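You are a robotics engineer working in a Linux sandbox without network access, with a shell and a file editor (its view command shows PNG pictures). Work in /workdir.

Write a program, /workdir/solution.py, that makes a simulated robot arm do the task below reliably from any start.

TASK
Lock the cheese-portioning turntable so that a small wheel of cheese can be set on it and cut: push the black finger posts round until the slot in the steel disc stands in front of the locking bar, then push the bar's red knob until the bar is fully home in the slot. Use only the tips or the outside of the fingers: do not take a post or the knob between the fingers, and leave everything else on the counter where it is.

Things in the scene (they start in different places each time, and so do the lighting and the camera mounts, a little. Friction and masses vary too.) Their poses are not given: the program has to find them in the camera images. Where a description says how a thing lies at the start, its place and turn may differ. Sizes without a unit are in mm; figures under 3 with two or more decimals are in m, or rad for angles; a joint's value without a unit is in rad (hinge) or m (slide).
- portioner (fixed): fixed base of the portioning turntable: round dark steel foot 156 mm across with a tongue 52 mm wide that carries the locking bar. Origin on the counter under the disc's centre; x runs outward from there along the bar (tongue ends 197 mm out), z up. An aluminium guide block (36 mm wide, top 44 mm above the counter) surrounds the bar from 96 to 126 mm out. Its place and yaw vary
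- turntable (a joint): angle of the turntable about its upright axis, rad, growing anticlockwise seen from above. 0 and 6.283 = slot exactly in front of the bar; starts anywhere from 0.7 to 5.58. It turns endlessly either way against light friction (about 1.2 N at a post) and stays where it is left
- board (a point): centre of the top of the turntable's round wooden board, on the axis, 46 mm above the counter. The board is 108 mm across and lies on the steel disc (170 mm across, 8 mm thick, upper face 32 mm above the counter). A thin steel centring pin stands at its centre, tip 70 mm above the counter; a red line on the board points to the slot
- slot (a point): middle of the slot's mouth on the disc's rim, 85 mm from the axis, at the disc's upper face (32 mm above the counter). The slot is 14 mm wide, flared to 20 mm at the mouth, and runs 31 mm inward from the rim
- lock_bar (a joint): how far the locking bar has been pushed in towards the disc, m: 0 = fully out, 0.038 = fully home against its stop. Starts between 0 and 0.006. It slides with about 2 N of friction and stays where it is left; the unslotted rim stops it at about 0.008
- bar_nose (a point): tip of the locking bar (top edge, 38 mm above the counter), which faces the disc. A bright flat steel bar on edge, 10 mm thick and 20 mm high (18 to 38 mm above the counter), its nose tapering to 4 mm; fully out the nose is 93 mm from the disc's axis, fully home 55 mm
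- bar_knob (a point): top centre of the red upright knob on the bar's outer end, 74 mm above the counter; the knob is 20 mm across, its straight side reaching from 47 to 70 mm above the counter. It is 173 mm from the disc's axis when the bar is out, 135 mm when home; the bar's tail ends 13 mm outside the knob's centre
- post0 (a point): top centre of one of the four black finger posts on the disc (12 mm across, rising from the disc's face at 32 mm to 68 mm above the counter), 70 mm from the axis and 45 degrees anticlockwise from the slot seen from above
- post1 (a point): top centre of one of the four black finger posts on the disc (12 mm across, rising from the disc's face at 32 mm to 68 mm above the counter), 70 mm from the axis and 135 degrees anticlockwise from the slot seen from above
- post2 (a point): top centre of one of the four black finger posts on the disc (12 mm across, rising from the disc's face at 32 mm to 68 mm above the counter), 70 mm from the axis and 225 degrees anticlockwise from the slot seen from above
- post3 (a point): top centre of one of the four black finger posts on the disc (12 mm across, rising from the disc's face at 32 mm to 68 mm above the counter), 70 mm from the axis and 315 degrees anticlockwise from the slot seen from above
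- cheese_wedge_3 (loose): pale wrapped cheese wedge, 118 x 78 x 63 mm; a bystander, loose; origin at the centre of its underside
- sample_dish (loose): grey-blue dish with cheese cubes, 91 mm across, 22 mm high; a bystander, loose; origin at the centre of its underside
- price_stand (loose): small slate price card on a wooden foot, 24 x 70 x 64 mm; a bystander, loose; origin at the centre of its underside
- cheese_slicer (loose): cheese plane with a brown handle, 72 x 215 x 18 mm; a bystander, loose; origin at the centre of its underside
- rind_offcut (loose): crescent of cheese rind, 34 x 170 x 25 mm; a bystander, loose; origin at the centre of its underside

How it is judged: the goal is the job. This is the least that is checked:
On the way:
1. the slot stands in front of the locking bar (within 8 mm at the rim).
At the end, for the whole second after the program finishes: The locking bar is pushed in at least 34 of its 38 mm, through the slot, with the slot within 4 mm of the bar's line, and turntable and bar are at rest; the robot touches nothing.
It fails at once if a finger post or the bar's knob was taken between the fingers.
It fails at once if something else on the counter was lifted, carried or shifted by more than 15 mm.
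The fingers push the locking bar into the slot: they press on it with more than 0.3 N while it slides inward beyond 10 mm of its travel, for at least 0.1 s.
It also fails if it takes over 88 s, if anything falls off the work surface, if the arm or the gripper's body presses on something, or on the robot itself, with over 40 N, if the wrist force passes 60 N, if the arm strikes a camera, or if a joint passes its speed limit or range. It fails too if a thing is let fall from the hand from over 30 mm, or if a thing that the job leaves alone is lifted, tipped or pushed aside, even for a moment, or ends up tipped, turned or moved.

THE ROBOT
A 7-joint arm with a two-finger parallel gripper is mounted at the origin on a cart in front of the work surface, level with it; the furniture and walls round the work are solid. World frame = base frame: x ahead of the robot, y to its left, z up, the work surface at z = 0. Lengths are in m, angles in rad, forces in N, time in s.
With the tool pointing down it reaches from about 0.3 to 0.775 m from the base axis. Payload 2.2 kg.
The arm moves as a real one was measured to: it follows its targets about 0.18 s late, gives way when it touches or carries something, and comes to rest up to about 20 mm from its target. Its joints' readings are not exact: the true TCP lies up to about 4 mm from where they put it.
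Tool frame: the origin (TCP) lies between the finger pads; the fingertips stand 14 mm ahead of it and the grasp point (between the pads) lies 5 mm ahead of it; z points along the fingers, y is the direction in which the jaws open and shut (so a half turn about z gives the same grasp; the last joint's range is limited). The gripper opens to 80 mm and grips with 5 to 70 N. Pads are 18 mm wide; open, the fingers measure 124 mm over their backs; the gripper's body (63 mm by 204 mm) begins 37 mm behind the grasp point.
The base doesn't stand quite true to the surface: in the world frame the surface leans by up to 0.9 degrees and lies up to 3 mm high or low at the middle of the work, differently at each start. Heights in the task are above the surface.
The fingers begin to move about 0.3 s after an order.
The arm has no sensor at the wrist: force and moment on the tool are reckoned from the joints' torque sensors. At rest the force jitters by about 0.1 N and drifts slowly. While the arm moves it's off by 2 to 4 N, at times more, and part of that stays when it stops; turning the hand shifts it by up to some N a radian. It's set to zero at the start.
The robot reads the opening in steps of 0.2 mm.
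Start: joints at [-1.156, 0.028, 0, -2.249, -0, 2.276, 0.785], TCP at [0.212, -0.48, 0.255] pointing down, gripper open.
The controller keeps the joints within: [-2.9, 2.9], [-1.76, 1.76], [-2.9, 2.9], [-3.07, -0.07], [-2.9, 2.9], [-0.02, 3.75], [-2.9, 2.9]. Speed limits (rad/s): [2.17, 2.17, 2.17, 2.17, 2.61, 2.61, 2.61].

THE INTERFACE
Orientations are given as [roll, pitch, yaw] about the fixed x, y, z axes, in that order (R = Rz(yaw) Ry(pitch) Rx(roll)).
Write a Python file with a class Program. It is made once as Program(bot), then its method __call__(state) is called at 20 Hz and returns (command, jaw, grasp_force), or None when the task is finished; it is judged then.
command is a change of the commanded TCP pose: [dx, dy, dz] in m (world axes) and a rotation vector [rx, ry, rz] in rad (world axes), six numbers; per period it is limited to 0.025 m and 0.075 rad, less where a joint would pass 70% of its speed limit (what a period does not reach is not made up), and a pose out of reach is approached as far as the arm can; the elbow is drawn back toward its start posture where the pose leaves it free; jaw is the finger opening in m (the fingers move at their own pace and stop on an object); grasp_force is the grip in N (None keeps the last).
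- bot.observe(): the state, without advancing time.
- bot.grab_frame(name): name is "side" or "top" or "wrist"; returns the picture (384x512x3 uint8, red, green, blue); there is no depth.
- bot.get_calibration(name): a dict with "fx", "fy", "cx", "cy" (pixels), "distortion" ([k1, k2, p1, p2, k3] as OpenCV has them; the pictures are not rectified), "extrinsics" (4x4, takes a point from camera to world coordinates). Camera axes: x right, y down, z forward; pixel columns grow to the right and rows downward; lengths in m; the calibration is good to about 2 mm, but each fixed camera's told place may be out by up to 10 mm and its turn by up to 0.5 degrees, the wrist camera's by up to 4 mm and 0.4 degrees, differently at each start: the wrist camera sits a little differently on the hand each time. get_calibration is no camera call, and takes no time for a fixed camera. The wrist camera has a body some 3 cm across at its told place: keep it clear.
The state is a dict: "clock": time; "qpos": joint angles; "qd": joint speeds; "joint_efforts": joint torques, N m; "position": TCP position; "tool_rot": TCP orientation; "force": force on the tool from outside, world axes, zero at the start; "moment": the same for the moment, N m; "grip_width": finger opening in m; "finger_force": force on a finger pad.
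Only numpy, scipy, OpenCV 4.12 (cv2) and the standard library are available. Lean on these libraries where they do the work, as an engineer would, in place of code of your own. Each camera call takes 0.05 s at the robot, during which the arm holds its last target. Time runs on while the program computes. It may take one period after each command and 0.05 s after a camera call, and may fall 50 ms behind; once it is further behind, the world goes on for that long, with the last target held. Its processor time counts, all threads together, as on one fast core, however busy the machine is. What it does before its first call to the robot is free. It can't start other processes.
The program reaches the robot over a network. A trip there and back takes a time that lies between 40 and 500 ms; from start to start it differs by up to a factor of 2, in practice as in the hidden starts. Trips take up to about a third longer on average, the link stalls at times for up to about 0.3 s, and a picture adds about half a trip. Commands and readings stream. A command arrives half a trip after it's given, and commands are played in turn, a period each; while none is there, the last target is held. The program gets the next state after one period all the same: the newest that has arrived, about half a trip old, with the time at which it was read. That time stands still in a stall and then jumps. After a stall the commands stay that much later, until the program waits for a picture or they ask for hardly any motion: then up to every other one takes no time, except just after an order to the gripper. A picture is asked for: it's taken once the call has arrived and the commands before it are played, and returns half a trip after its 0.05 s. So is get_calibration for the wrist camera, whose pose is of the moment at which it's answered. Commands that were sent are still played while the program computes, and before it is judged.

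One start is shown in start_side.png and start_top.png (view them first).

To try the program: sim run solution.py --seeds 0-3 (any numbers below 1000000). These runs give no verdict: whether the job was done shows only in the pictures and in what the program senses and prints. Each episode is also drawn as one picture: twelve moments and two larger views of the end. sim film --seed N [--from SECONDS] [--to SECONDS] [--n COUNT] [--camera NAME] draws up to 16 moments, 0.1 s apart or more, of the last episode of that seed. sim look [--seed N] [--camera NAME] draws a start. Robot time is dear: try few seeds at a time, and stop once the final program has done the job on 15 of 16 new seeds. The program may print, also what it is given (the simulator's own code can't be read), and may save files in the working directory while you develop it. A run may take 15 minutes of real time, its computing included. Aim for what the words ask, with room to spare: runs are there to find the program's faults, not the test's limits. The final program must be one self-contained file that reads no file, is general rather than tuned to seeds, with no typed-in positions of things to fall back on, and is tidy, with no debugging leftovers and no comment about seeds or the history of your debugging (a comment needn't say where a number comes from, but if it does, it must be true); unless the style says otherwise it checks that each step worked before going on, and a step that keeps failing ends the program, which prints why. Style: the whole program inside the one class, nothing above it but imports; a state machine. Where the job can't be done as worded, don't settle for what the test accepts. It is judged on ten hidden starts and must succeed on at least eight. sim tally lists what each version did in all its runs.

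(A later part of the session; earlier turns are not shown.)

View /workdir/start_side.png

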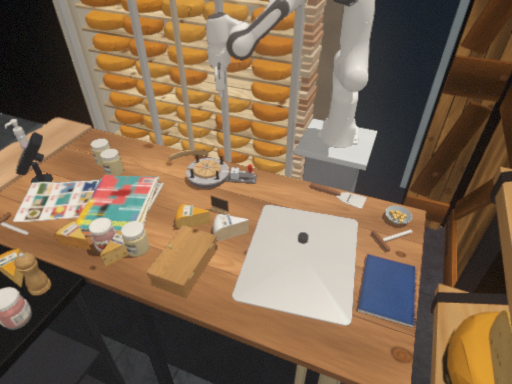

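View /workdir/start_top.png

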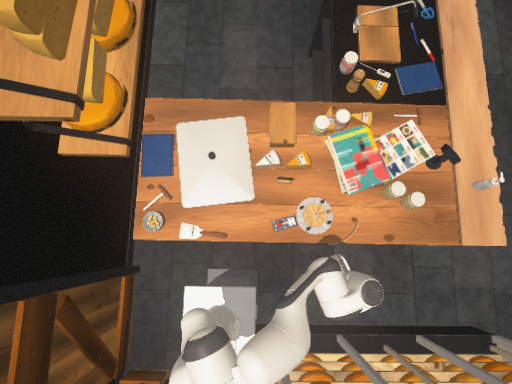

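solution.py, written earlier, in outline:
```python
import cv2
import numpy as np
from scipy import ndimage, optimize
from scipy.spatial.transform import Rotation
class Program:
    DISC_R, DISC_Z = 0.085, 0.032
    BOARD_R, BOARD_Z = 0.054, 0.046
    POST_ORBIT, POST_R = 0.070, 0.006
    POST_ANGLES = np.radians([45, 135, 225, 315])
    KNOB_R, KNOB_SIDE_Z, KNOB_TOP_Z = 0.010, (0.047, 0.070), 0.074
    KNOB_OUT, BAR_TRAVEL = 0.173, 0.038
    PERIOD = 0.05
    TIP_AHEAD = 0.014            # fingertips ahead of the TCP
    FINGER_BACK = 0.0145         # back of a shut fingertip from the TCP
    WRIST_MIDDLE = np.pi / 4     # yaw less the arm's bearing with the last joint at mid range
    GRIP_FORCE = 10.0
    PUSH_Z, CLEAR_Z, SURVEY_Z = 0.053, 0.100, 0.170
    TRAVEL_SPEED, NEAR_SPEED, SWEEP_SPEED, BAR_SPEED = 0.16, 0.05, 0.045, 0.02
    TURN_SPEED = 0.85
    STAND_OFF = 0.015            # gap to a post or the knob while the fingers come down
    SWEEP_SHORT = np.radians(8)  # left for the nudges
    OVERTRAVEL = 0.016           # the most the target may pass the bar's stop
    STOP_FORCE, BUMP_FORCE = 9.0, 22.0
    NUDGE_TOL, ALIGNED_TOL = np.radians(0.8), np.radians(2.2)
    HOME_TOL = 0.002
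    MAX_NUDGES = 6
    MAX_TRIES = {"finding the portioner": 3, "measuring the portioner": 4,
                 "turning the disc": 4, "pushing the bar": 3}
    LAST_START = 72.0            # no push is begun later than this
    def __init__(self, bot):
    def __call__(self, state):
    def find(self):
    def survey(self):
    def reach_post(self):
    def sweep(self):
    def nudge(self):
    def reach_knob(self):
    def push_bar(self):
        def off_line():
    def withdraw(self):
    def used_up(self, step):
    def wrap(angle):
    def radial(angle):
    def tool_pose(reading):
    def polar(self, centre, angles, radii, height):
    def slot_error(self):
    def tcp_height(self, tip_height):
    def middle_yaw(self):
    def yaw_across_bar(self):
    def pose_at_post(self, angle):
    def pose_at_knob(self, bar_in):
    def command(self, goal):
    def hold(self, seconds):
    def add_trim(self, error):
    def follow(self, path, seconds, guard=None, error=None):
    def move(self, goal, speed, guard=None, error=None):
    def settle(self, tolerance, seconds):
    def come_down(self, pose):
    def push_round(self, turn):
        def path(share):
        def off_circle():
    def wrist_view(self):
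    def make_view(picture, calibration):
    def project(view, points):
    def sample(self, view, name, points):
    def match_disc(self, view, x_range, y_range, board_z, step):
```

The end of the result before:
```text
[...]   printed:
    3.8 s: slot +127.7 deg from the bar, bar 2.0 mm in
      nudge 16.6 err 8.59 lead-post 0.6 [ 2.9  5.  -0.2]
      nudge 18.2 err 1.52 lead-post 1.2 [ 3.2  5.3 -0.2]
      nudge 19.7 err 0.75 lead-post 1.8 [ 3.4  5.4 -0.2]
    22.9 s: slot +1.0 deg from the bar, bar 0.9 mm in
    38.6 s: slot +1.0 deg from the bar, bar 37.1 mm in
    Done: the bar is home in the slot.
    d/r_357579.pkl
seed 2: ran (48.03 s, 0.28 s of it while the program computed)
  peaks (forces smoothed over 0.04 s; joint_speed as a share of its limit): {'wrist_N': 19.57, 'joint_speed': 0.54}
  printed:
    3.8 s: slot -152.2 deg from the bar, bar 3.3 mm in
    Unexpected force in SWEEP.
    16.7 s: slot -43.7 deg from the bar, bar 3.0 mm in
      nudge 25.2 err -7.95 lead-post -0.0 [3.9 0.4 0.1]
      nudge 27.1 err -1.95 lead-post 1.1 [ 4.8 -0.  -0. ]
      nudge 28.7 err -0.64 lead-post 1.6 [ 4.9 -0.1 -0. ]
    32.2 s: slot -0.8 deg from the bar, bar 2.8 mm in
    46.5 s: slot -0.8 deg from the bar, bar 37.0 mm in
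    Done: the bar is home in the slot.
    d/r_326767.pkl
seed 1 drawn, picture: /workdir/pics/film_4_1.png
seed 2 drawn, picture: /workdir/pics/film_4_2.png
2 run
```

```bash
cd /workdir; cat > t3.py <<'E'
import pickle,sys,numpy as np
np.set_printoptions(precision=1,suppress=True,linewidth=180)
L,V=pickle.load(open(sys.argv[1],'rb'))
for s,st,g,t,d,c in L[::int(sys.argv[2])]:
    if s in sys.argv[3].split(','):
        print(s,'%.2f'%st['clock'],'r %.1f goal r %.1f z %.1f yaw %.2f'%(1000*np.linalg.norm((st['position']-c)[:2]),1000*np.linalg.norm((g[:3]-c)[:2]),1000*(st['position'][2]-c[2]+.046-.014),g[3]),'trim',t*1000,'F',st['force'],'Fd %.1f'%(st['force']@d),'q7 %.2f'%st['qpos'][6])
E
python3 t3.py d/r_326767.pkl 4 REACH_POST,SWEEP,WITHDRAW,PUSH_BAR; python3 t3.py d/r_357579.pkl 4 SWEEP,PUSH_BAR
```

View /workdir/pics/film_4_2.png

```text
REACH_POST 3.87 r 69.6 goal r 62.3 z 174.2 yaw 0.03 trim [0. 0. 0.] F [0.9 0.4 0.6] Fd -0.5 q7 0.15
REACH_POST 4.06 r 69.6 goal r 60.4 z 174.2 yaw -0.04 trim [0. 0. 0.] F [1.1 0.4 0.7] Fd -0.7 q7 0.15
REACH_POST 4.27 r 69.5 goal r 57.1 z 174.2 yaw -0.17 trim [0. 0. 0.] F [1.2 0.4 0.8] Fd -0.9 q7 0.15
REACH_POST 4.50 r 68.9 goal r 53.2 z 173.9 yaw -0.35 trim [0. 0. 0.] F [1.8 1.7 1.3] Fd -0.8 q7 0.16
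REACH_POST 4.67 r 67.2 goal r 49.7 z 172.1 yaw -0.57 trim [0. 0. 0.] F [1.1 0.7 2.3] Fd -0.6 q7 0.22
REACH_POST 4.90 r 63.7 goal r 48.1 z 166.9 yaw -0.82 trim [0. 0. 0.] F [1.3 0.2 1.5] Fd -1.0 q7 0.37
REACH_POST 5.09 r 60.0 goal r 49.1 z 160.5 yaw -1.09 trim [0. 0. 0.] F [0.8 0.4 0.1] Fd -0.5 q7 0.55
REACH_POST 5.29 r 56.8 goal r 52.9 z 154.3 yaw -1.35 trim [0. 0. 0.] F [-1.   0.7  0.8] Fd 1.2 q7 0.72
REACH_POST 5.47 r 54.2 goal r 58.2 z 147.5 yaw -1.59 trim [0. 0. 0.] F [-1.8 -0.6  1.2] Fd 1.3 q7 0.93
REACH_POST 5.62 r 53.6 goal r 63.8 z 140.3 yaw -1.79 trim [0. 0. 0.] F [-1.4 -0.4  1.2] Fd 1.0 q7 1.12
REACH_POST 5.88 r 55.3 goal r 68.6 z 127.2 yaw -1.95 trim [0. 0. 0.] F [-1.5 -1.7  1.8] Fd 0.5 q7 1.46
REACH_POST 6.10 r 58.8 goal r 71.8 z 117.6 yaw -2.05 trim [0. 0. 0.] F [-1.3 -0.   0.3] Fd 1.1 q7 1.72
REACH_POST 6.31 r 63.2 goal r 72.9 z 109.7 yaw -2.08 trim [0. 0. 0.] F [ 0.6 -3.8 -0.1] Fd -2.4 q7 1.92
REACH_POST 6.47 r 66.4 goal r 72.9 z 104.6 yaw -2.08 trim [0. 0. 0.] F [-2.7 -2.5 -0.6] Fd 1.1 q7 2.05
REACH_POST 6.65 r 68.9 goal r 72.9 z 100.8 yaw -2.08 trim [0. 0. 0.] F [-3.  -1.6  0.4] Fd 1.8 q7 2.15
REACH_POST 6.90 r 69.9 goal r 72.9 z 98.5 yaw -2.08 trim [0. 0. 0.] F [-1.6 -1.7  0.1] Fd 0.6 q7 2.21
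REACH_POST 7.10 r 70.0 goal r 72.9 z 98.6 yaw -2.08 trim [ 0.6 -0.2  0.1] F [-2.1 -1.8  0.2] Fd 0.9 q7 2.22
REACH_POST 7.29 r 70.1 goal r 72.9 z 98.7 yaw -2.08 trim [ 1.7 -0.7  0.3] F [-2.4 -1.7  0.3] Fd 1.2 q7 2.22
REACH_POST 7.49 r 71.2 goal r 72.9 z 98.5 yaw -2.08 trim [ 2.9 -1.2  0.6] F [-2.4 -1.5  0.1] Fd 1.3 q7 2.22
REACH_POST 7.67 r 71.9 goal r 72.9 z 98.6 yaw -2.08 trim [ 3.9 -1.8  0.8] F [-2.5 -1.9 -0.3] Fd 1.3 q7 2.23
REACH_POST 7.85 r 72.4 goal r 72.9 z 99.2 yaw -2.08 trim [ 4.7 -2.5  1. ] F [-2.8 -1.6 -0.8] Fd 1.6 q7 2.23
REACH_POST 8.09 r 73.0 goal r 72.9 z 99.4 yaw -2.08 trim [ 5.4 -3.   1.1] F [-2.6 -1.5 -0.4] Fd 1.5 q7 2.23
REACH_POST 8.31 r 73.3 goal r 72.9 z 99.4 yaw -2.08 trim [ 5.8 -3.5  1.2] F [-2.8 -1.3 -0.7] Fd 1.8 q7 2.24
REACH_POST 8.49 r 73.4 goal r 72.9 z 99.5 yaw -2.08 trim [ 5.8 -3.6  1.2] F [-2.1 -1.5 -0.6] Fd 1.1 q7 2.24
REACH_POST 8.68 r 73.5 goal r 72.9 z 99.5 yaw -2.08 trim [ 5.8 -3.6  1.2] F [-2.3 -1.5 -0.6] Fd 1.3 q7 2.24
REACH_POST 8.90 r 73.5 goal r 72.9 z 99.5 yaw -2.08 trim [ 5.8 -3.6  1.2] F [-1.9 -1.7 -0.7] Fd 0.8 q7 2.24
REACH_POST 9.10 r 73.4 goal r 72.9 z 97.4 yaw -2.08 trim [ 5.8 -3.6  1.2] F [-1.3 -1.6  0.6] Fd 0.3 q7 2.25
REACH_POST 9.28 r 73.0 goal r 72.9 z 89.3 yaw -2.08 trim [ 5.8 -3.6  1.2] F [-0.7 -3.4  0.5] Fd -1.0 q7 2.25
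REACH_POST 9.49 r 72.8 goal r 72.9 z 73.3 yaw -2.08 trim [ 5.8 -3.6  1.2] F [-2.  -3.2  1.6] Fd 0.2 q7 2.25
REACH_POST 9.62 r 72.7 goal r 72.9 z 63.5 yaw -2.08 trim [ 5.8 -3.6  1.2] F [-2.6 -2.7  1.9] Fd 0.9 q7 2.25
SWEEP 9.90 r 72.8 goal r 72.9 z 52.0 yaw -2.08 trim [ 5.8 -3.6  1.2] F [-2.2 -2.2  1.1] Fd 0.9 q7 2.25
SWEEP 10.08 r 73.0 goal r 72.9 z 52.4 yaw -2.06 trim [ 5.8 -3.6  1.4] F [-2.4 -2.   0.6] Fd 1.2 q7 2.25
SWEEP 10.30 r 73.1 goal r 72.9 z 52.7 yaw -2.01 trim [ 5.8 -3.6  1.4] F [-2.3 -2.2  0.1] Fd 1.2 q7 2.25
SWEEP 10.50 r 73.2 goal r 72.9 z 52.6 yaw -1.94 trim [ 5.8 -3.6  1.5] F [-2.4 -2.3 -0.1] Fd 1.4 q7 2.26
SWEEP 10.71 r 73.7 goal r 72.9 z 52.5 yaw -1.85 trim [ 5.7 -3.7  1.5] F [-1.7 -2.2  0. ] Fd 1.0 q7 2.26
SWEEP 10.90 r 75.1 goal r 72.9 z 52.4 yaw -1.74 trim [ 5.6 -3.9  1.6] F [-1.6 -3.5 -0.3] Fd 1.0 q7 2.25
SWEEP 11.09 r 75.6 goal r 72.9 z 51.5 yaw -1.60 trim [ 5.3 -4.2  1.8] F [-0.4 -3.9  0.3] Fd 0.3 q7 2.20
SWEEP 11.29 r 74.7 goal r 72.9 z 47.4 yaw -1.45 trim [ 5.1 -4.4  2.4] F [ 0.3 -2.5  1.8] Fd -0.0 q7 2.12
SWEEP 11.51 r 74.5 goal r 72.9 z 47.1 yaw -1.29 trim [ 4.9 -4.6  3.3] F [ 2.5 -4.2  0.1] Fd -1.2 q7 2.01
SWEEP 11.69 r 74.1 goal r 72.9 z 47.1 yaw -1.11 trim [ 4.8 -4.8  4.3] F [ 2.9 -2.6 -0.2] Fd -1.5 q7 1.90
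SWEEP 11.83 r 73.5 goal r 72.9 z 47.3 yaw -0.93 trim [ 4.7 -4.9  5.2] F [ 4.4 -0.8  0.9] Fd -3.0 q7 1.80
SWEEP 12.07 r 70.8 goal r 72.9 z 48.5 yaw -0.74 trim [ 4.8 -4.8  6. ] F [ 4.7 -1.6 -0.7] Fd -2.0 q7 1.62
SWEEP 12.23 r 66.0 goal r 72.9 z 49.6 yaw -0.55 trim [ 4.9 -3.9  6.6] F [ 3.4 -0.6 -0.5] Fd -1.3 q7 1.48
SWEEP 12.50 r 60.5 goal r 72.9 z 50.7 yaw -0.36 trim [ 4.6 -2.6  7. ] F [ 4.8 -1.6 -2.1] Fd -0.2 q7 1.23
SWEEP 12.66 r 59.0 goal r 72.9 z 50.7 yaw -0.19 trim [ 3.9 -1.3  7.4] F [ 4.5 -2.4 -1.8] Fd 1.6 q7 1.08
SWEEP 12.91 r 56.4 goal r 72.9 z 50.7 yaw -0.02 trim [ 2.8 -0.   7.8] F [ 5.2 -2.  -3.3] Fd 1.9 q7 0.83
SWEEP 13.11 r 54.7 goal r 72.9 z 50.8 yaw 0.14 trim [1.5 1.3 8.1] F [10.7 -2.9 -9.5] Fd 4.4 q7 0.64
SWEEP 13.30 r 53.7 goal r 72.9 z 50.8 yaw 0.28 trim [0.2 2.5 8.5] F [12.4 -1.2 -9.9] Fd 4.6 q7 0.46
SWEEP 13.42 r 53.3 goal r 72.9 z 50.9 yaw 0.40 trim [-1.   3.8  8.8] F [ 14.3  -2.6 -11. ] Fd 7.9 q7 0.35
WITHDRAW 13.68 r 52.4 goal r 73.6 z 50.9 yaw 0.45 trim [-1.7  4.5  9. ] F [ 16.9   2.1 -11.6] Fd 5.4 q7 0.13
WITHDRAW 13.89 r 51.5 goal r 78.5 z 50.9 yaw 0.45 trim [-1.7  4.5  9. ] F [ 16.2   2.8 -10.7] Fd 4.5 q7 -0.03
WITHDRAW 14.06 r 51.0 goal r 82.4 z 50.9 yaw 0.45 trim [-1.7  4.5  9. ] F [ 14.6   4.4 -11.6] Fd 2.3 q7 -0.14
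WITHDRAW 14.30 r 50.8 goal r 82.4 z 50.9 yaw 0.45 trim [-1.7  4.5  9. ] F [13.3  5.6 -8.2] Fd 0.7 q7 -0.22
WITHDRAW 14.47 r 51.0 goal r 82.4 z 50.7 yaw 0.45 trim [-1.7  4.5  9. ] F [15.3  2.1 -7.2] Fd 4.7 q7 -0.23
WITHDRAW 14.70 r 52.0 goal r 82.4 z 50.8 yaw 0.45 trim [-1.7  4.5  9. ] F [16.8 -0.1 -9.7] Fd 7.3 q7 -0.23
REACH_POST 16.79 r 64.6 goal r 68.9 z 167.5 yaw -0.07 trim [0. 0. 0.] F [0.5 1.6 0.7] Fd -1.6 q7 0.10
REACH_POST 17.10 r 64.7 goal r 72.7 z 167.5 yaw -0.18 trim [0. 0. 0.] F [0.5 1.6 0.6] Fd -1.6 q7 0.10
REACH_POST 17.31 r 65.6 goal r 72.9 z 165.8 yaw -0.19 trim [0. 0. 0.] F [0.7 1.4 2. ] Fd -1.5 q7 0.12
REACH_POST 17.50 r 70.6 goal r 72.9 z 140.4 yaw -0.19 trim [0. 0. 0.] F [1.2 0.3 0.7] Fd -0.6 q7 0.20
REACH_POST 17.70 r 75.6 goal r 72.9 z 100.8 yaw -0.19 trim [0. 0. 0.] F [ 1.   0.4 -0.4] Fd -0.6 q7 0.27
REACH_POST 17.91 r 76.7 goal r 72.9 z 92.8 yaw -0.19 trim [ 0.3 -0.1  0.6] F [-0.3  1.1  1.1] Fd -1.0 q7 0.28
REACH_POST 18.12 r 76.5 goal r 72.9 z 93.0 yaw -0.19 trim [ 0.9 -0.2  1.7] F [-0.4  1.1  0.8] Fd -1.0 q7 0.28
REACH_POST 18.23 r 76.5 goal r 72.9 z 93.0 yaw -0.19 trim [ 1.5 -0.3  2.8] F [-0.3  1.1  1.1] Fd -1.1 q7 0.28
REACH_POST 18.52 r 76.1 goal r 72.9 z 93.4 yaw -0.19 trim [ 2.  -0.4  3.9] F [-0.5  1.3  0.7] Fd -1.2 q7 0.28
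REACH_POST 18.70 r 75.4 goal r 72.9 z 94.4 yaw -0.19 trim [ 2.4 -0.6  4.9] F [-0.7  1.3  0.3] Fd -1.1 q7 0.28
REACH_POST 18.89 r 74.6 goal r 72.9 z 95.4 yaw -0.19 trim [ 2.8 -0.6  5.7] F [-0.7  2.  -0.2] Fd -1.8 q7 0.28
REACH_POST 18.97 r 74.3 goal r 72.9 z 95.8 yaw -0.19 trim [ 3.  -0.7  6.4] F [-0.9  2.3 -0.3] Fd -2.1 q7 0.28
REACH_POST 19.27 r 73.3 goal r 72.9 z 97.1 yaw -0.19 trim [ 3.1 -0.7  6.7] F [-1.2  2.5 -0.7] Fd -2.2 q7 0.28
REACH_POST 19.51 r 72.9 goal r 72.9 z 97.7 yaw -0.19 trim [ 3.1 -0.7  6.7] F [-0.8  2.6 -1.1] Fd -2.4 q7 0.28
REACH_POST 19.73 r 72.5 goal r 72.9 z 98.3 yaw -0.19 trim [ 3.1 -0.7  6.7] F [-1.2  2.3 -1.1] Fd -2.1 q7 0.28
REACH_POST 19.93 r 72.3 goal r 72.9 z 98.6 yaw -0.19 trim [ 3.1 -0.7  6.7] F [-1.   2.5 -1.3] Fd -2.3 q7 0.28
REACH_POST 20.03 r 72.3 goal r 72.9 z 98.6 yaw -0.19 trim [ 3.1 -0.7  6.7] F [-1.   2.5 -1.2] Fd -2.3 q7 0.28
REACH_POST 20.31 r 73.8 goal r 72.9 z 91.2 yaw -0.19 trim [ 3.1 -0.7  6.7] F [-0.5  1.9  0.8] Fd -1.8 q7 0.28
REACH_POST 20.50 r 75.2 goal r 72.9 z 76.0 yaw -0.19 trim [ 3.1 -0.7  6.7] F [0.5 1.4 0.5] Fd -1.5 q7 0.28
REACH_POST 20.68 r 76.8 goal r 72.9 z 63.5 yaw -0.19 trim [ 3.1 -0.7  6.7] F [0.5 1.2 0. ] Fd -1.3 q7 0.28
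REACH_POST 20.88 r 77.7 goal r 72.9 z 58.5 yaw -0.19 trim [ 3.4 -0.9  6.3] F [ 0.1  0.6 -0.1] Fd -0.6 q7 0.28
REACH_POST 21.07 r 76.8 goal r 72.9 z 59.1 yaw -0.19 trim [ 3.9 -1.4  5.3] F [-0.1  1.7 -0.5] Fd -1.6 q7 0.28
REACH_POST 21.32 r 76.6 goal r 72.9 z 59.2 yaw -0.19 trim [ 4.3 -1.8  4.4] F [-0.2  1.6 -0.7] Fd -1.6 q7 0.28
REACH_POST 21.48 r 76.4 goal r 72.9 z 59.3 yaw -0.19 trim [ 4.8 -2.2  3.4] F [-0.2  1.6 -0.7] Fd -1.6 q7 0.28
REACH_POST 21.71 r 76.1 goal r 72.9 z 59.1 yaw -0.19 trim [ 5.2 -2.6  2.4] F [-0.2  1.7 -0.5] Fd -1.6 q7 0.28
REACH_POST 21.92 r 75.7 goal r 72.9 z 58.2 yaw -0.19 trim [ 5.5 -2.9  1.5] F [ 0.   1.1 -0.4] Fd -1.1 q7 0.28
REACH_POST 22.11 r 75.3 goal r 72.9 z 57.3 yaw -0.19 trim [ 5.8 -3.2  0.7] F [ 0.2  0.9 -0.4] Fd -0.9 q7 0.28
REACH_POST 22.32 r 74.7 goal r 72.9 z 56.2 yaw -0.19 trim [ 6.1 -3.4  0.1] F [ 0.1  1.3 -0. ] Fd -1.3 q7 0.28
SWEEP 22.49 r 74.3 goal r 72.9 z 55.4 yaw -0.16 trim [ 6.3 -3.5 -0.3] F [-0.1  0.6  0.1] Fd -0.6 q7 0.28
SWEEP 22.71 r 73.8 goal r 72.9 z 54.6 yaw -0.07 trim [ 6.4 -3.6 -0.6] F [-0.1  0.5  0. ] Fd -0.5 q7 0.28
SWEEP 22.90 r 73.5 goal r 72.9 z 54.1 yaw 0.06 trim [ 6.5 -3.6 -0.8] F [-0.1  0.6  0.2] Fd -0.6 q7 0.28
SWEEP 23.12 r 72.4 goal r 72.9 z 53.8 yaw 0.21 trim [ 6.5 -3.6 -1. ] F [-0.8  0.8  0.8] Fd -1.0 q7 0.25
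SWEEP 23.27 r 71.6 goal r 72.9 z 53.7 yaw 0.37 trim [ 6.3 -3.6 -1.1] F [-0.1  2.5  0.7] Fd -2.4 q7 0.18
SWEEP 23.48 r 71.0 goal r 72.9 z 53.3 yaw 0.51 trim [ 6.1 -3.5 -1.1] F [-0.8  2.4  1.6] Fd -2.5 q7 0.04
SWEEP 23.71 r 70.1 goal r 72.9 z 53.1 yaw 0.60 trim [ 5.7 -3.4 -1.2] F [-1.3  4.4  1.1] Fd -4.4 q7 -0.13
SWEEP 23.90 r 69.4 goal r 72.9 z 52.9 yaw 0.65 trim [ 5.2 -3.4 -1.2] F [-0.8  4.4  3.2] Fd -4.0 q7 -0.28
WITHDRAW 28.85 r 71.7 goal r 74.4 z 51.6 yaw 0.81 trim [ 3.  -4.2 -0.6] F [-1.   2.3  0.8] Fd -2.3 q7 -0.74
WITHDRAW 29.02 r 71.7 goal r 78.2 z 51.6 yaw 0.81 trim [ 3.  -4.2 -0.6] F [-1.   2.3  0.7] Fd -2.3 q7 -0.74
WITHDRAW 29.25 r 71.7 goal r 78.4 z 51.6 yaw 0.81 trim [ 3.  -4.2 -0.6] F [-1.   2.3  0.9] Fd -2.3 q7 -0.74
WITHDRAW 29.42 r 72.7 goal r 78.4 z 50.8 yaw 0.81 trim [ 3.  -4.2 -0.6] F [-0.7  0.2  1. ] Fd -0.7 q7 -0.74
WITHDRAW 29.59 r 75.7 goal r 78.4 z 48.5 yaw 0.81 trim [ 3.  -4.2 -0.6] F [-0.9  0.2  1.2] Fd -0.8 q7 -0.75
WITHDRAW 29.82 r 75.2 goal r 78.4 z 53.6 yaw 0.81 trim [ 3.  -4.2 -0.6] F [-2.4  0.3 -0.9] Fd -1.9 q7 -0.75
PUSH_BAR 37.16 r 210.2 goal r 208.9 z 54.2 yaw 0.00 trim [ 5.8 -1.7  0.2] F [ 0.   0.5 -0.9] Fd -0.5 q7 0.42
PUSH_BAR 37.34 r 210.0 goal r 206.5 z 54.5 yaw 0.00 trim [ 6.  -1.7  0. ] F [-0.   1.  -0.8] Fd -1.0 q7 0.42
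PUSH_BAR 37.57 r 209.8 goal r 202.7 z 54.5 yaw 0.00 trim [ 6.2 -1.7 -0.2] F [-0.2  1.1 -0.5] Fd -1.1 q7 0.42
PUSH_BAR 37.59 r 209.8 goal r 197.7 z 54.5 yaw 0.00 trim [ 6.4 -1.7 -0.5] F [-0.   1.  -0.4] Fd -1.0 q7 0.42
PUSH_BAR 37.91 r 207.5 goal r 192.0 z 54.1 yaw 0.00 trim [ 6.5 -1.7 -0.7] F [0.3 1.5 0.5] Fd -1.5 q7 0.42
PUSH_BAR 38.16 r 204.7 goal r 185.8 z 53.8 yaw 0.00 trim [ 6.5 -1.7 -0.8] F [ 0.4  1.9 -0.2] Fd -1.9 q7 0.42
PUSH_BAR 38.33 r 204.1 goal r 179.8 z 53.6 yaw 0.00 trim [ 6.4 -1.7 -0.9] F [-0.4  3.6  0.6] Fd -3.6 q7 0.42
PUSH_BAR 38.56 r 200.5 goal r 174.2 z 53.5 yaw 0.00 trim [ 6.3 -1.7 -1. ] F [-0.7  3.9  0.8] Fd -3.9 q7 0.42
PUSH_BAR 38.77 r 194.9 goal r 169.5 z 53.4 yaw 0.00 trim [ 6.2 -1.7 -1. ] F [-0.6  5.   1.1] Fd -5.0 q7 0.42
PUSH_BAR 38.97 r 188.6 goal r 166.0 z 53.3 yaw 0.00 trim [ 6.1 -1.7 -1.1] F [-0.4  5.9  1.3] Fd -5.9 q7 0.41
PUSH_BAR 39.14 r 183.2 goal r 164.0 z 53.2 yaw 0.00 trim [ 5.8 -1.7 -1.1] F [-0.8  5.8  0.7] Fd -5.8 q7 0.40
PUSH_BAR 39.38 r 177.4 goal r 163.5 z 53.1 yaw 0.00 trim [ 5.7 -1.7 -1.1] F [-0.9  4.1  0.7] Fd -4.1 q7 0.39
PUSH_BAR 39.52 r 174.5 goal r 162.3 z 53.1 yaw 0.00 trim [ 5.7 -1.7 -1.1] F [-1.   3.7 -0.1] Fd -3.7 q7 0.39
PUSH_BAR 39.77 r 171.4 goal r 161.1 z 53.0 yaw 0.00 trim [ 5.7 -1.7 -1.1] F [-1.2  3.5  0. ] Fd -3.5 q7 0.38
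PUSH_BAR 39.93 r 170.7 goal r 159.9 z 53.0 yaw 0.00 trim [ 5.7 -1.7 -1.1] F [-1.5  4.4 -0.1] Fd -4.4 q7 0.38
PUSH_BAR 40.17 r 170.6 goal r 158.7 z 53.0 yaw 0.00 trim [ 5.7 -1.7 -1.1] F [-1.4  4.5 -0. ] Fd -4.5 q7 0.38
PUSH_BAR 40.37 r 170.5 goal r 157.5 z 53.0 yaw 0.00 trim [ 5.7 -1.7 -1.1] F [-1.4  5.1  0. ] Fd -5.1 q7 0.38
PUSH_BAR 40.54 r 170.5 goal r 156.3 z 53.0 yaw 0.00 trim [ 5.7 -1.7 -1.1] F [-1.6  5.7  0.1] Fd -5.7 q7 0.38
PUSH_BAR 40.77 r 170.4 goal r 155.1 z 53.0 yaw 0.00 trim [ 5.7 -1.7 -1.1] F [-1.7  6.5  0.1] Fd -6.5 q7 0.38
PUSH_BAR 40.97 r 170.3 goal r 153.9 z 53.0 yaw 0.00 trim [ 5.7 -1.7 -1.1] F [-1.6  7.3  0.1] Fd -7.3 q7 0.38
PUSH_BAR 41.16 r 170.2 goal r 152.7 z 53.0 yaw 0.00 trim [ 5.7 -1.7 -1.1] F [-1.6  7.7  0.4] Fd -7.7 q7 0.38
PUSH_BAR 41.36 r 170.2 goal r 151.5 z 53.0 yaw 0.00 trim [ 5.7 -1.7 -1.1] F [-1.7  8.4  0.3] Fd -8.4 q7 0.37
PUSH_BAR 41.57 r 170.1 goal r 150.3 z 53.0 yaw 0.00 trim [ 5.7 -1.7 -1.1] F [-1.6  9.   0.3] Fd -9.0 q7 0.37
PUSH_BAR 41.76 r 170.0 goal r 149.1 z 53.1 yaw 0.00 trim [ 5.7 -1.7 -1.1] F [-1.8  9.6  0.6] Fd -9.6 q7 0.37
PUSH_BAR 41.93 r 170.0 goal r 147.9 z 53.1 yaw 0.00 trim [ 5.7 -1.7 -1.1] F [-2.  10.2  0.6] Fd -10.3 q7 0.37
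PUSH_BAR 42.16 r 169.9 goal r 146.7 z 53.1 yaw 0.00 trim [ 5.7 -1.7 -1.1] F [-2.  10.9  0.8] Fd -10.9 q7 0.37
PUSH_BAR 42.36 r 169.9 goal r 145.5 z 53.1 yaw 0.00 trim [ 5.7 -1.7 -1.1] F [-2.1 11.5  1.2] Fd -11.5 q7 0.37
PUSH_BAR 42.57 r 169.8 goal r 144.3 z 53.1 yaw 0.00 trim [ 5.7 -1.7 -1.1] F [-2.  12.1  1.5] Fd -12.1 q7 0.37
PUSH_BAR 42.73 r 169.8 goal r 143.7 z 53.1 yaw 0.00 trim [ 5.7 -1.7 -1.1] F [-2.  12.6  1.6] Fd -12.6 q7 0.37
PUSH_BAR 42.93 r 169.7 goal r 143.7 z 53.1 yaw 0.00 trim [ 5.7 -1.7 -1.1] F [-2.3 13.1  1.6] Fd -13.1 q7 0.37
WITHDRAW 43.13 r 169.7 goal r 151.6 z 53.1 yaw 0.00 trim [ 5.7 -1.7 -1.1] F [-2.4 13.7  1.8] Fd -13.7 q7 0.37
WITHDRAW 43.29 r 169.7 goal r 164.5 z 53.1 yaw 0.00 trim [ 5.7 -1.7 -1.1] F [-2.6 13.6  1.7] Fd -13.6 q7 0.37
WITHDRAW 43.56 r 169.8 goal r 166.7 z 53.1 yaw 0.00 trim [ 5.7 -1.7 -1.1] F [-3.1 11.5  1.7] Fd -11.5 q7 0.37
WITHDRAW 43.76 r 170.2 goal r 166.7 z 53.1 yaw 0.00 trim [ 5.7 -1.7 -1.1] F [-4.1  7.1  1.8] Fd -7.2 q7 0.37
WITHDRAW 43.80 r 170.3 goal r 166.7 z 53.1 yaw 0.00 trim [ 5.7 -1.7 -1.1] F [-4.2  6.6  1.7] Fd -6.6 q7 0.37
WITHDRAW 44.14 r 170.3 goal r 166.7 z 53.2 yaw 0.00 trim [ 5.7 -1.7 -1.1] F [-4.2  6.   0.6] Fd -6.0 q7 0.37
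SWEEP 11.71 r 71.8 goal r 72.9 z 54.1 yaw 1.99 trim [ 5.8 -4.   1.9] F [-5.8  9.   0.7] Fd 1.6 q7 -1.81
SWEEP 11.88 r 72.3 goal r 72.9 z 53.8 yaw 1.95 trim [ 5.9 -4.1  1.8] F [-5.8  8.9  0.6] Fd 2.2 q7 -1.81
SWEEP 12.09 r 72.7 goal r 72.9 z 53.4 yaw 1.87 trim [ 5.9 -4.1  1.7] F [-5.6  8.7  1. ] Fd 2.7 q7 -1.81
SWEEP 12.31 r 73.3 goal r 72.9 z 53.2 yaw 1.77 trim [ 5.9 -4.1  1.7] F [-4.9  9.3  1.2] Fd 2.9 q7 -1.81
SWEEP 12.51 r 74.4 goal r 72.9 z 53.1 yaw 1.65 trim [ 5.8 -4.   1.6] F [-3.9 11.2  2.6] Fd 3.0 q7 -1.78
SWEEP 12.70 r 75.2 goal r 72.9 z 53.1 yaw 1.51 trim [ 5.6 -3.8  1.6] F [-4.3 13.1  2.7] Fd 5.1 q7 -1.71
SWEEP 12.91 r 77.6 goal r 72.9 z 53.0 yaw 1.35 trim [ 5.3 -3.3  1.6] F [-2.6 12.7  1.2] Fd 5.3 q7 -1.62
SWEEP 13.11 r 80.3 goal r 72.9 z 50.9 yaw 1.17 trim [ 4.9 -2.3  1.8] F [-1.9 11.7  1.9] Fd 6.2 q7 -1.51
SWEEP 13.30 r 82.1 goal r 72.9 z 48.6 yaw 0.99 trim [ 4.5 -1.1  2.4] F [-1.3 13.1  6.4] Fd 8.2 q7 -1.39
SWEEP 13.44 r 82.2 goal r 72.9 z 48.7 yaw 0.81 trim [4.2 0.2 3. ] F [ 0.1 11.3  1.4] Fd 7.7 q7 -1.29
SWEEP 13.64 r 81.8 goal r 72.9 z 49.0 yaw 0.62 trim [4.1 1.5 3.6] F [0.4 9.5 0.4] Fd 7.5 q7 -1.14
SWEEP 13.90 r 80.7 goal r 72.9 z 49.7 yaw 0.44 trim [4.3 2.7 4.1] F [ 0.4  8.8 -0.5] Fd 7.8 q7 -0.94
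SWEEP 14.11 r 79.9 goal r 72.9 z 50.0 yaw 0.28 trim [4.6 3.8 4.6] F [1.  5.9 0.7] Fd 5.4 q7 -0.77
SWEEP 14.28 r 79.2 goal r 72.9 z 50.1 yaw 0.12 trim [5.1 4.7 5.1] F [-1.   5.   0.4] Fd 5.1 q7 -0.62
SWEEP 14.49 r 77.0 goal r 72.9 z 50.5 yaw -0.01 trim [5.7 5.4 5.5] F [ 0.   5.2 -0.4] Fd 5.2 q7 -0.45
SWEEP 14.66 r 70.4 goal r 72.9 z 50.8 yaw -0.12 trim [5.6 5.3 5.9] F [ 1.   5.3 -0.2] Fd 5.4 q7 -0.31
SWEEP 14.90 r 66.6 goal r 72.9 z 50.9 yaw -0.21 trim [4.8 4.9 6.2] F [ 1.3  5.9 -0.3] Fd 6.0 q7 -0.13
SWEEP 15.11 r 66.4 goal r 72.9 z 50.9 yaw -0.27 trim [3.9 4.6 6.5] F [1.3 1.7 0.8] Fd 2.0 q7 -0.00
SWEEP 15.28 r 66.7 goal r 72.9 z 51.0 yaw -0.29 trim [2.9 4.4 6.9] F [ 1.9  3.2 -1.9] Fd 3.6 q7 0.09
PUSH_BAR 29.14 r 214.4 goal r 211.4 z 56.0 yaw 0.35 trim [ 5.7 -0.6 -0.8] F [ 2.1  9.2 -1. ] Fd -7.9 q7 0.10
PUSH_BAR 29.32 r 213.7 goal r 209.9 z 55.2 yaw 0.35 trim [ 6.2 -0.4 -1.2] F [ 1.4  8.9 -1. ] Fd -7.9 q7 0.10
PUSH_BAR 29.56 r 212.9 goal r 206.9 z 54.3 yaw 0.35 trim [ 6.5 -0.2 -1.4] F [ 1.7  9.3 -0.4] Fd -8.2 q7 0.10
PUSH_BAR 29.73 r 212.5 goal r 202.6 z 53.9 yaw 0.35 trim [ 6.8 -0.2 -1.6] F [ 1.4  8.9 -0.5] Fd -7.9 q7 0.10
PUSH_BAR 29.97 r 210.5 goal r 197.3 z 53.5 yaw 0.35 trim [ 6.9 -0.1 -1.7] F [ 1.3  9.4 -0.8] Fd -8.4 q7 0.10
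PUSH_BAR 30.17 r 207.6 goal r 191.4 z 53.3 yaw 0.35 trim [ 7.  -0.1 -1.7] F [ 0.8  9.6 -0.7] Fd -8.8 q7 0.10
PUSH_BAR 30.36 r 203.8 goal r 185.3 z 53.0 yaw 0.35 trim [ 6.9 -0.1 -1.8] F [ 1.1 10.7 -0.9] Fd -9.7 q7 0.10
PUSH_BAR 30.56 r 200.3 goal r 179.3 z 52.5 yaw 0.35 trim [ 6.7 -0.2 -1.7] F [-0.  13.1  1.2] Fd -12.4 q7 0.10
PUSH_BAR 30.75 r 197.3 goal r 173.8 z 52.6 yaw 0.35 trim [ 6.4 -0.3 -1.7] F [-0.1 13.7  0.2] Fd -13.0 q7 0.10
PUSH_BAR 30.96 r 191.4 goal r 169.2 z 52.5 yaw 0.35 trim [ 6.1 -0.4 -1.6] F [ 0.8 12.6  0.5] Fd -11.6 q7 0.10
PUSH_BAR 31.16 r 185.3 goal r 165.9 z 52.5 yaw 0.35 trim [ 5.8 -0.5 -1.5] F [ 0.3 12.4  0. ] Fd -11.6 q7 0.09
PUSH_BAR 31.34 r 180.3 goal r 163.9 z 52.5 yaw 0.35 trim [ 5.4 -0.7 -1.4] F [-0.  11.1  0.2] Fd -10.4 q7 0.08
PUSH_BAR 31.55 r 175.6 goal r 163.5 z 52.4 yaw 0.35 trim [ 5.1 -0.8 -1.4] F [-0.2 10.7  0.6] Fd -10.1 q7 0.07
PUSH_BAR 31.75 r 172.4 goal r 162.3 z 52.4 yaw 0.35 trim [ 5.1 -0.8 -1.4] F [-0.7 11.2  0.3] Fd -10.8 q7 0.07
PUSH_BAR 31.96 r 170.5 goal r 161.1 z 52.4 yaw 0.35 trim [ 5.1 -0.8 -1.4] F [-0.7 11.7  0.4] Fd -11.3 q7 0.07
PUSH_BAR 32.15 r 169.8 goal r 159.9 z 52.4 yaw 0.35 trim [ 5.1 -0.8 -1.4] F [-0.9 11.7  0.4] Fd -11.3 q7 0.06
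PUSH_BAR 32.34 r 168.9 goal r 158.7 z 52.4 yaw 0.35 trim [ 5.1 -0.8 -1.4] F [-1.  11.8  0.4] Fd -11.4 q7 0.06
PUSH_BAR 32.55 r 167.6 goal r 157.5 z 52.4 yaw 0.35 trim [ 5.1 -0.8 -1.4] F [-1.3 11.7  0.8] Fd -11.4 q7 0.06
PUSH_BAR 32.76 r 166.3 goal r 156.3 z 52.4 yaw 0.35 trim [ 5.1 -0.8 -1.4] F [-1.6 11.6  1.2] Fd -11.5 q7 0.06
PUSH_BAR 32.96 r 165.5 goal r 155.1 z 52.4 yaw 0.35 trim [ 5.1 -0.8 -1.4] F [-1.6 12.6  1.6] Fd -12.4 q7 0.06
PUSH_BAR 33.17 r 165.5 goal r 153.9 z 52.4 yaw 0.35 trim [ 5.1 -0.8 -1.4] F [-2.1 12.6  1.5] Fd -12.5 q7 0.06
PUSH_BAR 33.34 r 165.4 goal r 152.7 z 52.4 yaw 0.35 trim [ 5.1 -0.8 -1.4] F [-2.4 13.   1.7] Fd -13.1 q7 0.06
PUSH_BAR 33.55 r 165.3 goal r 151.5 z 52.4 yaw 0.35 trim [ 5.1 -0.8 -1.4] F [-2.8 13.7  1.9] Fd -13.8 q7 0.05
PUSH_BAR 33.76 r 165.3 goal r 150.3 z 52.5 yaw 0.35 trim [ 5.1 -0.8 -1.4] F [-3.  14.2  1.9] Fd -14.4 q7 0.05
PUSH_BAR 33.94 r 165.2 goal r 149.1 z 52.5 yaw 0.35 trim [ 5.1 -0.8 -1.4] F [-3.4 14.8  2.1] Fd -15.0 q7 0.05
PUSH_BAR 34.16 r 165.2 goal r 147.9 z 52.5 yaw 0.35 trim [ 5.1 -0.8 -1.4] F [-3.4 15.3  2.2] Fd -15.6 q7 0.05
PUSH_BAR 34.36 r 165.1 goal r 146.7 z 52.5 yaw 0.35 trim [ 5.1 -0.8 -1.4] F [-3.7 15.7  2.6] Fd -16.1 q7 0.05
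PUSH_BAR 34.56 r 165.1 goal r 145.5 z 52.5 yaw 0.35 trim [ 5.1 -0.8 -1.4] F [-4.1 16.4  2.9] Fd -16.8 q7 0.05
PUSH_BAR 34.75 r 165.0 goal r 144.3 z 52.5 yaw 0.35 trim [ 5.1 -0.8 -1.4] F [-4.3 16.8  3. ] Fd -17.3 q7 0.05
PUSH_BAR 34.90 r 165.0 goal r 143.7 z 52.6 yaw 0.35 trim [ 5.1 -0.8 -1.4] F [-4.3 17.3  3.1] Fd -17.7 q7 0.05
PUSH_BAR 35.14 r 164.9 goal r 143.7 z 52.6 yaw 0.35 trim [ 5.1 -0.8 -1.4] F [-4.7 18.1  3.5] Fd -18.7 q7 0.05
```

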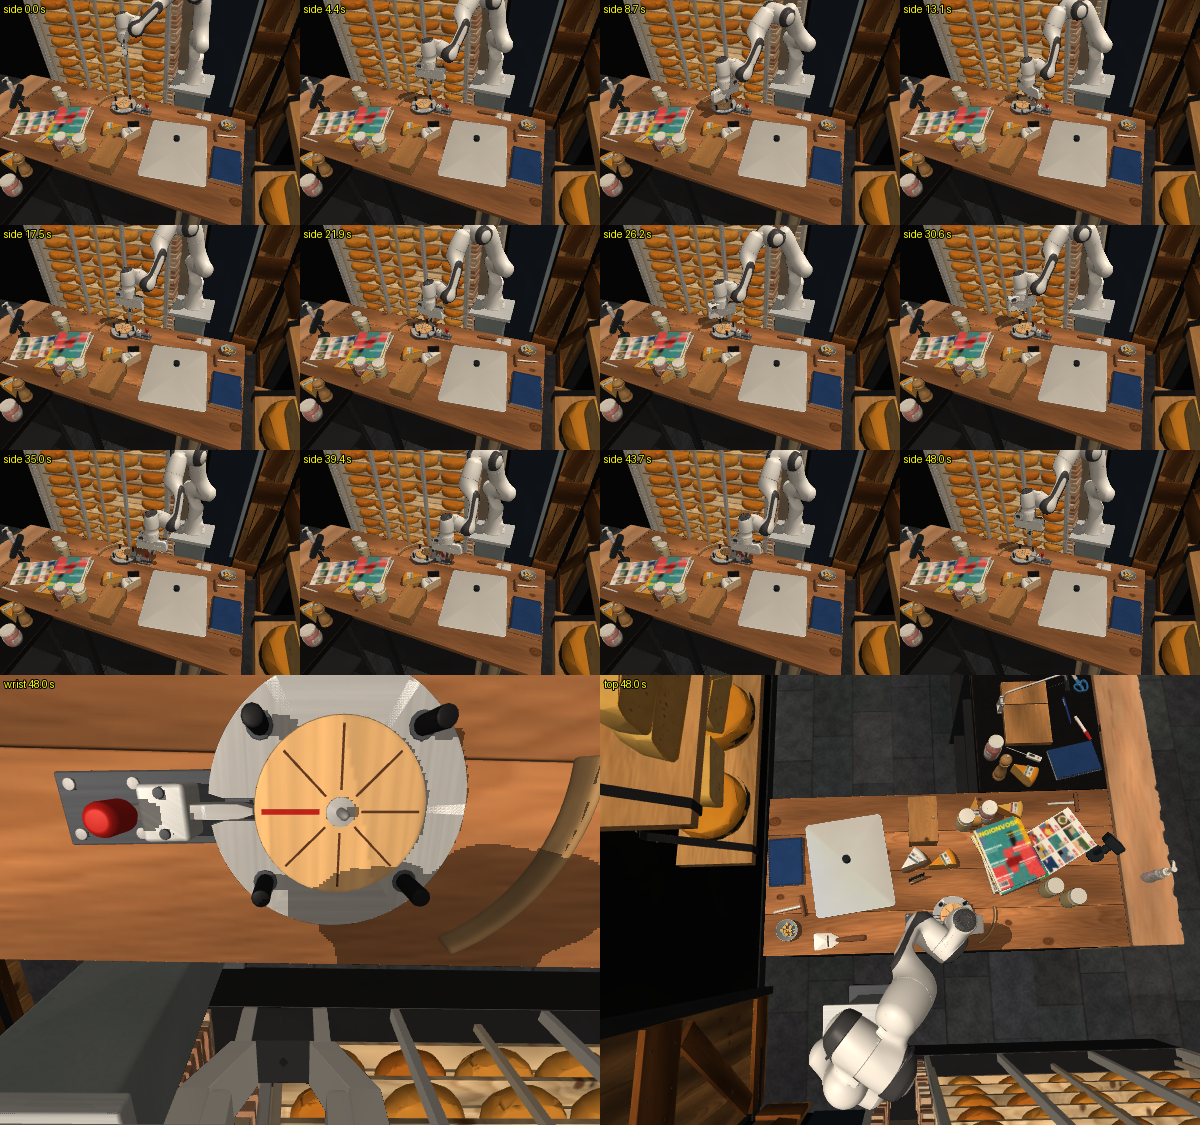

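```bash
cd /workdir; cat > t4.py <<'E'
import pickle,sys,numpy as np
import matplotlib; matplotlib.use('Agg'); import matplotlib.pyplot as plt
fs=sys.argv[1:]
fig,ax=plt.subplots(3,len(fs),figsize=(8*len(fs),11),squeeze=False)
for k,f in enumerate(fs):
    L,V=pickle.load(open(f,'rb'))
    P=np.array([l[1]['position'] for l in L]);S=np.array([l[2][:3]+l[3] for l in L]);qd=np.array([l[1]['qd'] for l in L])
    b=np.arctan2(P[:,1],P[:,0]);er=np.c_[np.cos(b),np.sin(b)];et=np.c_[-np.sin(b),np.cos(b)]
    D=9;E=(np.roll(S,D,0)-P)*1000
    ax[0,k].plot((E[:,:2]*er).sum(1),label='rad');ax[0,k].plot(-qd[:,3]*-50,label='qd4');ax[0,k].plot(qd[:,1]*50,label='qd2')
    ax[1,k].plot((E[:,:2]*et).sum(1),label='tan');ax[1,k].plot((qd[:,0]+qd[:,2])*100,label='qd1+3')
    ax[2,k].plot(E[:,2],label='z')
    for a in ax[:,k]: a.set_ylim(-22,22);a.grid();a.legend()
plt.tight_layout();plt.savefig('m.png')
E
python3 t4.py d/r_357579.pkl d/r_326767.pkl
```

```text
Traceback (most recent call last):
  File "/workdir/t4.py", line 2, in <module>
    import matplotlib; matplotlib.use('Agg'); import matplotlib.pyplot as plt
    ^^^^^^^^^^^^^^^^^
ModuleNotFoundError: No module named 'matplotlib'
```

```bash
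cd /workdir; cat > t4.py <<'E'
import pickle,sys,numpy as np,cv2
cols=[]
for f in sys.argv[1:]:
    L,V=pickle.load(open(f,'rb'))
    P=np.array([l[1]['position'] for l in L]);S=np.array([l[2][:3]+l[3] for l in L]);qd=np.array([l[1]['qd'] for l in L])
    b=np.arctan2(P[:,1],P[:,0]);er=np.c_[np.cos(b),np.sin(b)];et=np.c_[-np.sin(b),np.cos(b)]
    D=9;S=np.roll(S,D,0);E=(S-P)*1000;W=np.gradient(S,axis=0)*20*250
    rows=[]
    for e,w in (((E[:,:2]*er).sum(1),(W[:,:2]*er).sum(1)),((E[:,:2]*et).sum(1),(W[:,:2]*et).sum(1)),(E[:,2],W[:,2])):
        im=np.full((240,1600,3),255,np.uint8)
        for y in range(-20,21,5): cv2.line(im,(0,120-5*y),(1600,120-5*y),(210,)*3 if y else (0,0,0))
        for i in range(1,len(L)):
            if L[i][0]!=L[i-1][0]: cv2.putText(im,L[i][0][:7],(2*i,12+i%3*10),0,.4,(0,0,0)); cv2.line(im,(2*i,0),(2*i,240),(150,)*3)
        for v,c in((e,(0,0,255)),(w,(255,0,0))): cv2.polylines(im,[np.c_[np.arange(len(v))*2,120-5*np.clip(v,-24,24)].astype(np.int32)],False,c)
        rows.append(im)
    cols+=rows
cv2.imwrite('m.png',np.vstack(cols))
E
python3 t4.py d/r_357579.pkl d/r_326767.pkl
```

View /workdir/m.png

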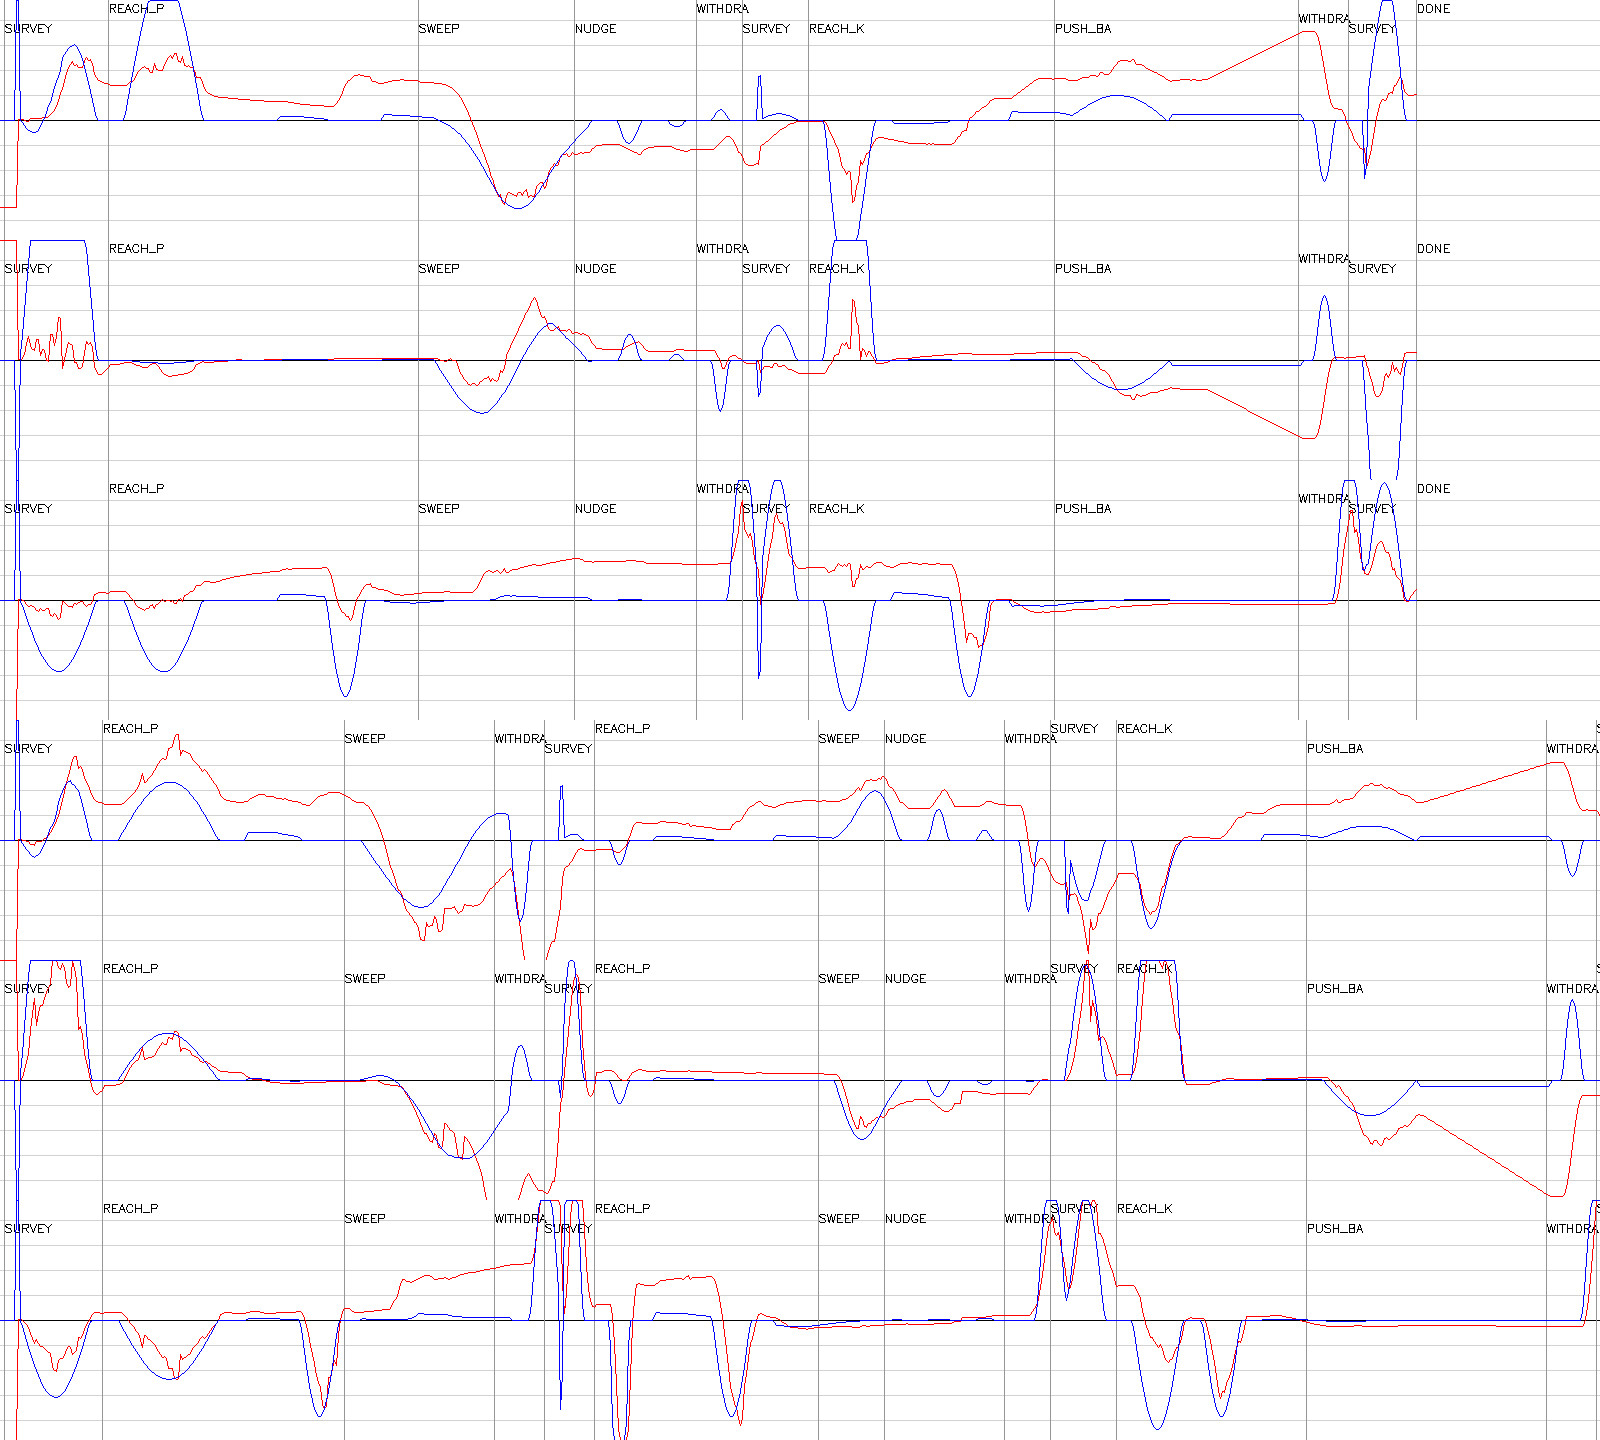

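```bash
cd /workdir; cat > t5.py <<'E'
import pickle,sys,numpy as np
from solution import Program
from scipy.spatial.transform import Rotation as Rot
np.set_printoptions(precision=1,suppress=True,linewidth=180)
for f in sys.argv[1:]:
    L,V=pickle.load(open(f,'rb'));P=Program(None);c0=L[-1][5];print(f)
    for s,t,p,c in V[1:]:
        v=P.make_view(p,c);ce=P.fit_board(v,c0);T=c['extrinsics']
        st=min(L,key=lambda l:abs(l[1]['clock']-t))[1]
        print(s,'%.1f'%t,ce*1000,'eye',(T[:3,3]-ce)*1000,'rpy',np.degrees(st['tool_rot']),'qd %.3f'%np.abs(st['qd']).max())
E
python3 t5.py d/r_357579.pkl d/r_326767.pkl
```

```text
d/r_357579.pkl
SURVEY 3.8 [ 527.6 -363.6   44.3] eye [  6.2  58.4 216.2] rpy [-179.7    0.3   20.9] qd 0.026
NUDGE 16.6 [ 530.6 -358.6   44.2] eye [  4.6 -33.3  98.5] rpy [-179.9    0.5  -16.5] qd 0.024
NUDGE 18.2 [ 530.8 -358.3   44.1] eye [ -1.1 -33.7  99.3] rpy [-180.     0.4  -24.2] qd 0.027
NUDGE 19.7 [ 531.  -358.2   44.2] eye [ -2.8 -34.   99.6] rpy [-179.9    0.4  -25.6] qd 0.018
SURVEY 22.9 [ 528.2 -362.7   43.9] eye [ 13.9  34.8 211.8] rpy [179.7  -0.7  18.6] qd 0.001
SURVEY 38.6 [ 528.6 -362.6   43.9] eye [  8.8  38.2 214. ] rpy [178.9   0.3  19.1] qd 0.016
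d/r_326767.pkl
SURVEY 3.8 [ 484.  -388.6   40.3] eye [ 32.9  45.3 220.4] rpy [-179.7    0.3    0.9] qd 0.025
SURVEY 16.7 [ 485.3 -387.5   39.7] eye [ 23.1  27.8 214.7] rpy [179.3  -0.3   1.4] qd 0.006
NUDGE 25.2 [ 489.2 -387.2   39.7] eye [-1.4 20.3 99.6] rpy [179.4  -0.2  36.4] qd 0.002
NUDGE 27.1 [ 490.1 -387.6   39.7] eye [-6.9 19.6 98. ] rpy [179.4   0.2  43.8] qd 0.011
NUDGE 28.7 [ 490.2 -387.6   39.7] eye [-7.9 19.8 98. ] rpy [179.5   0.2  45.5] qd 0.009
SURVEY 32.2 [ 484.7 -387.9   39.9] eye [ 29.5  26.8 209.8] rpy [179.3  -0.    1.6] qd 0.002
SURVEY 46.5 [ 485.  -387.4   40. ] eye [ 23.3  28.7 209.8] rpy [178.8   0.   -0.6] qd 0.006
```

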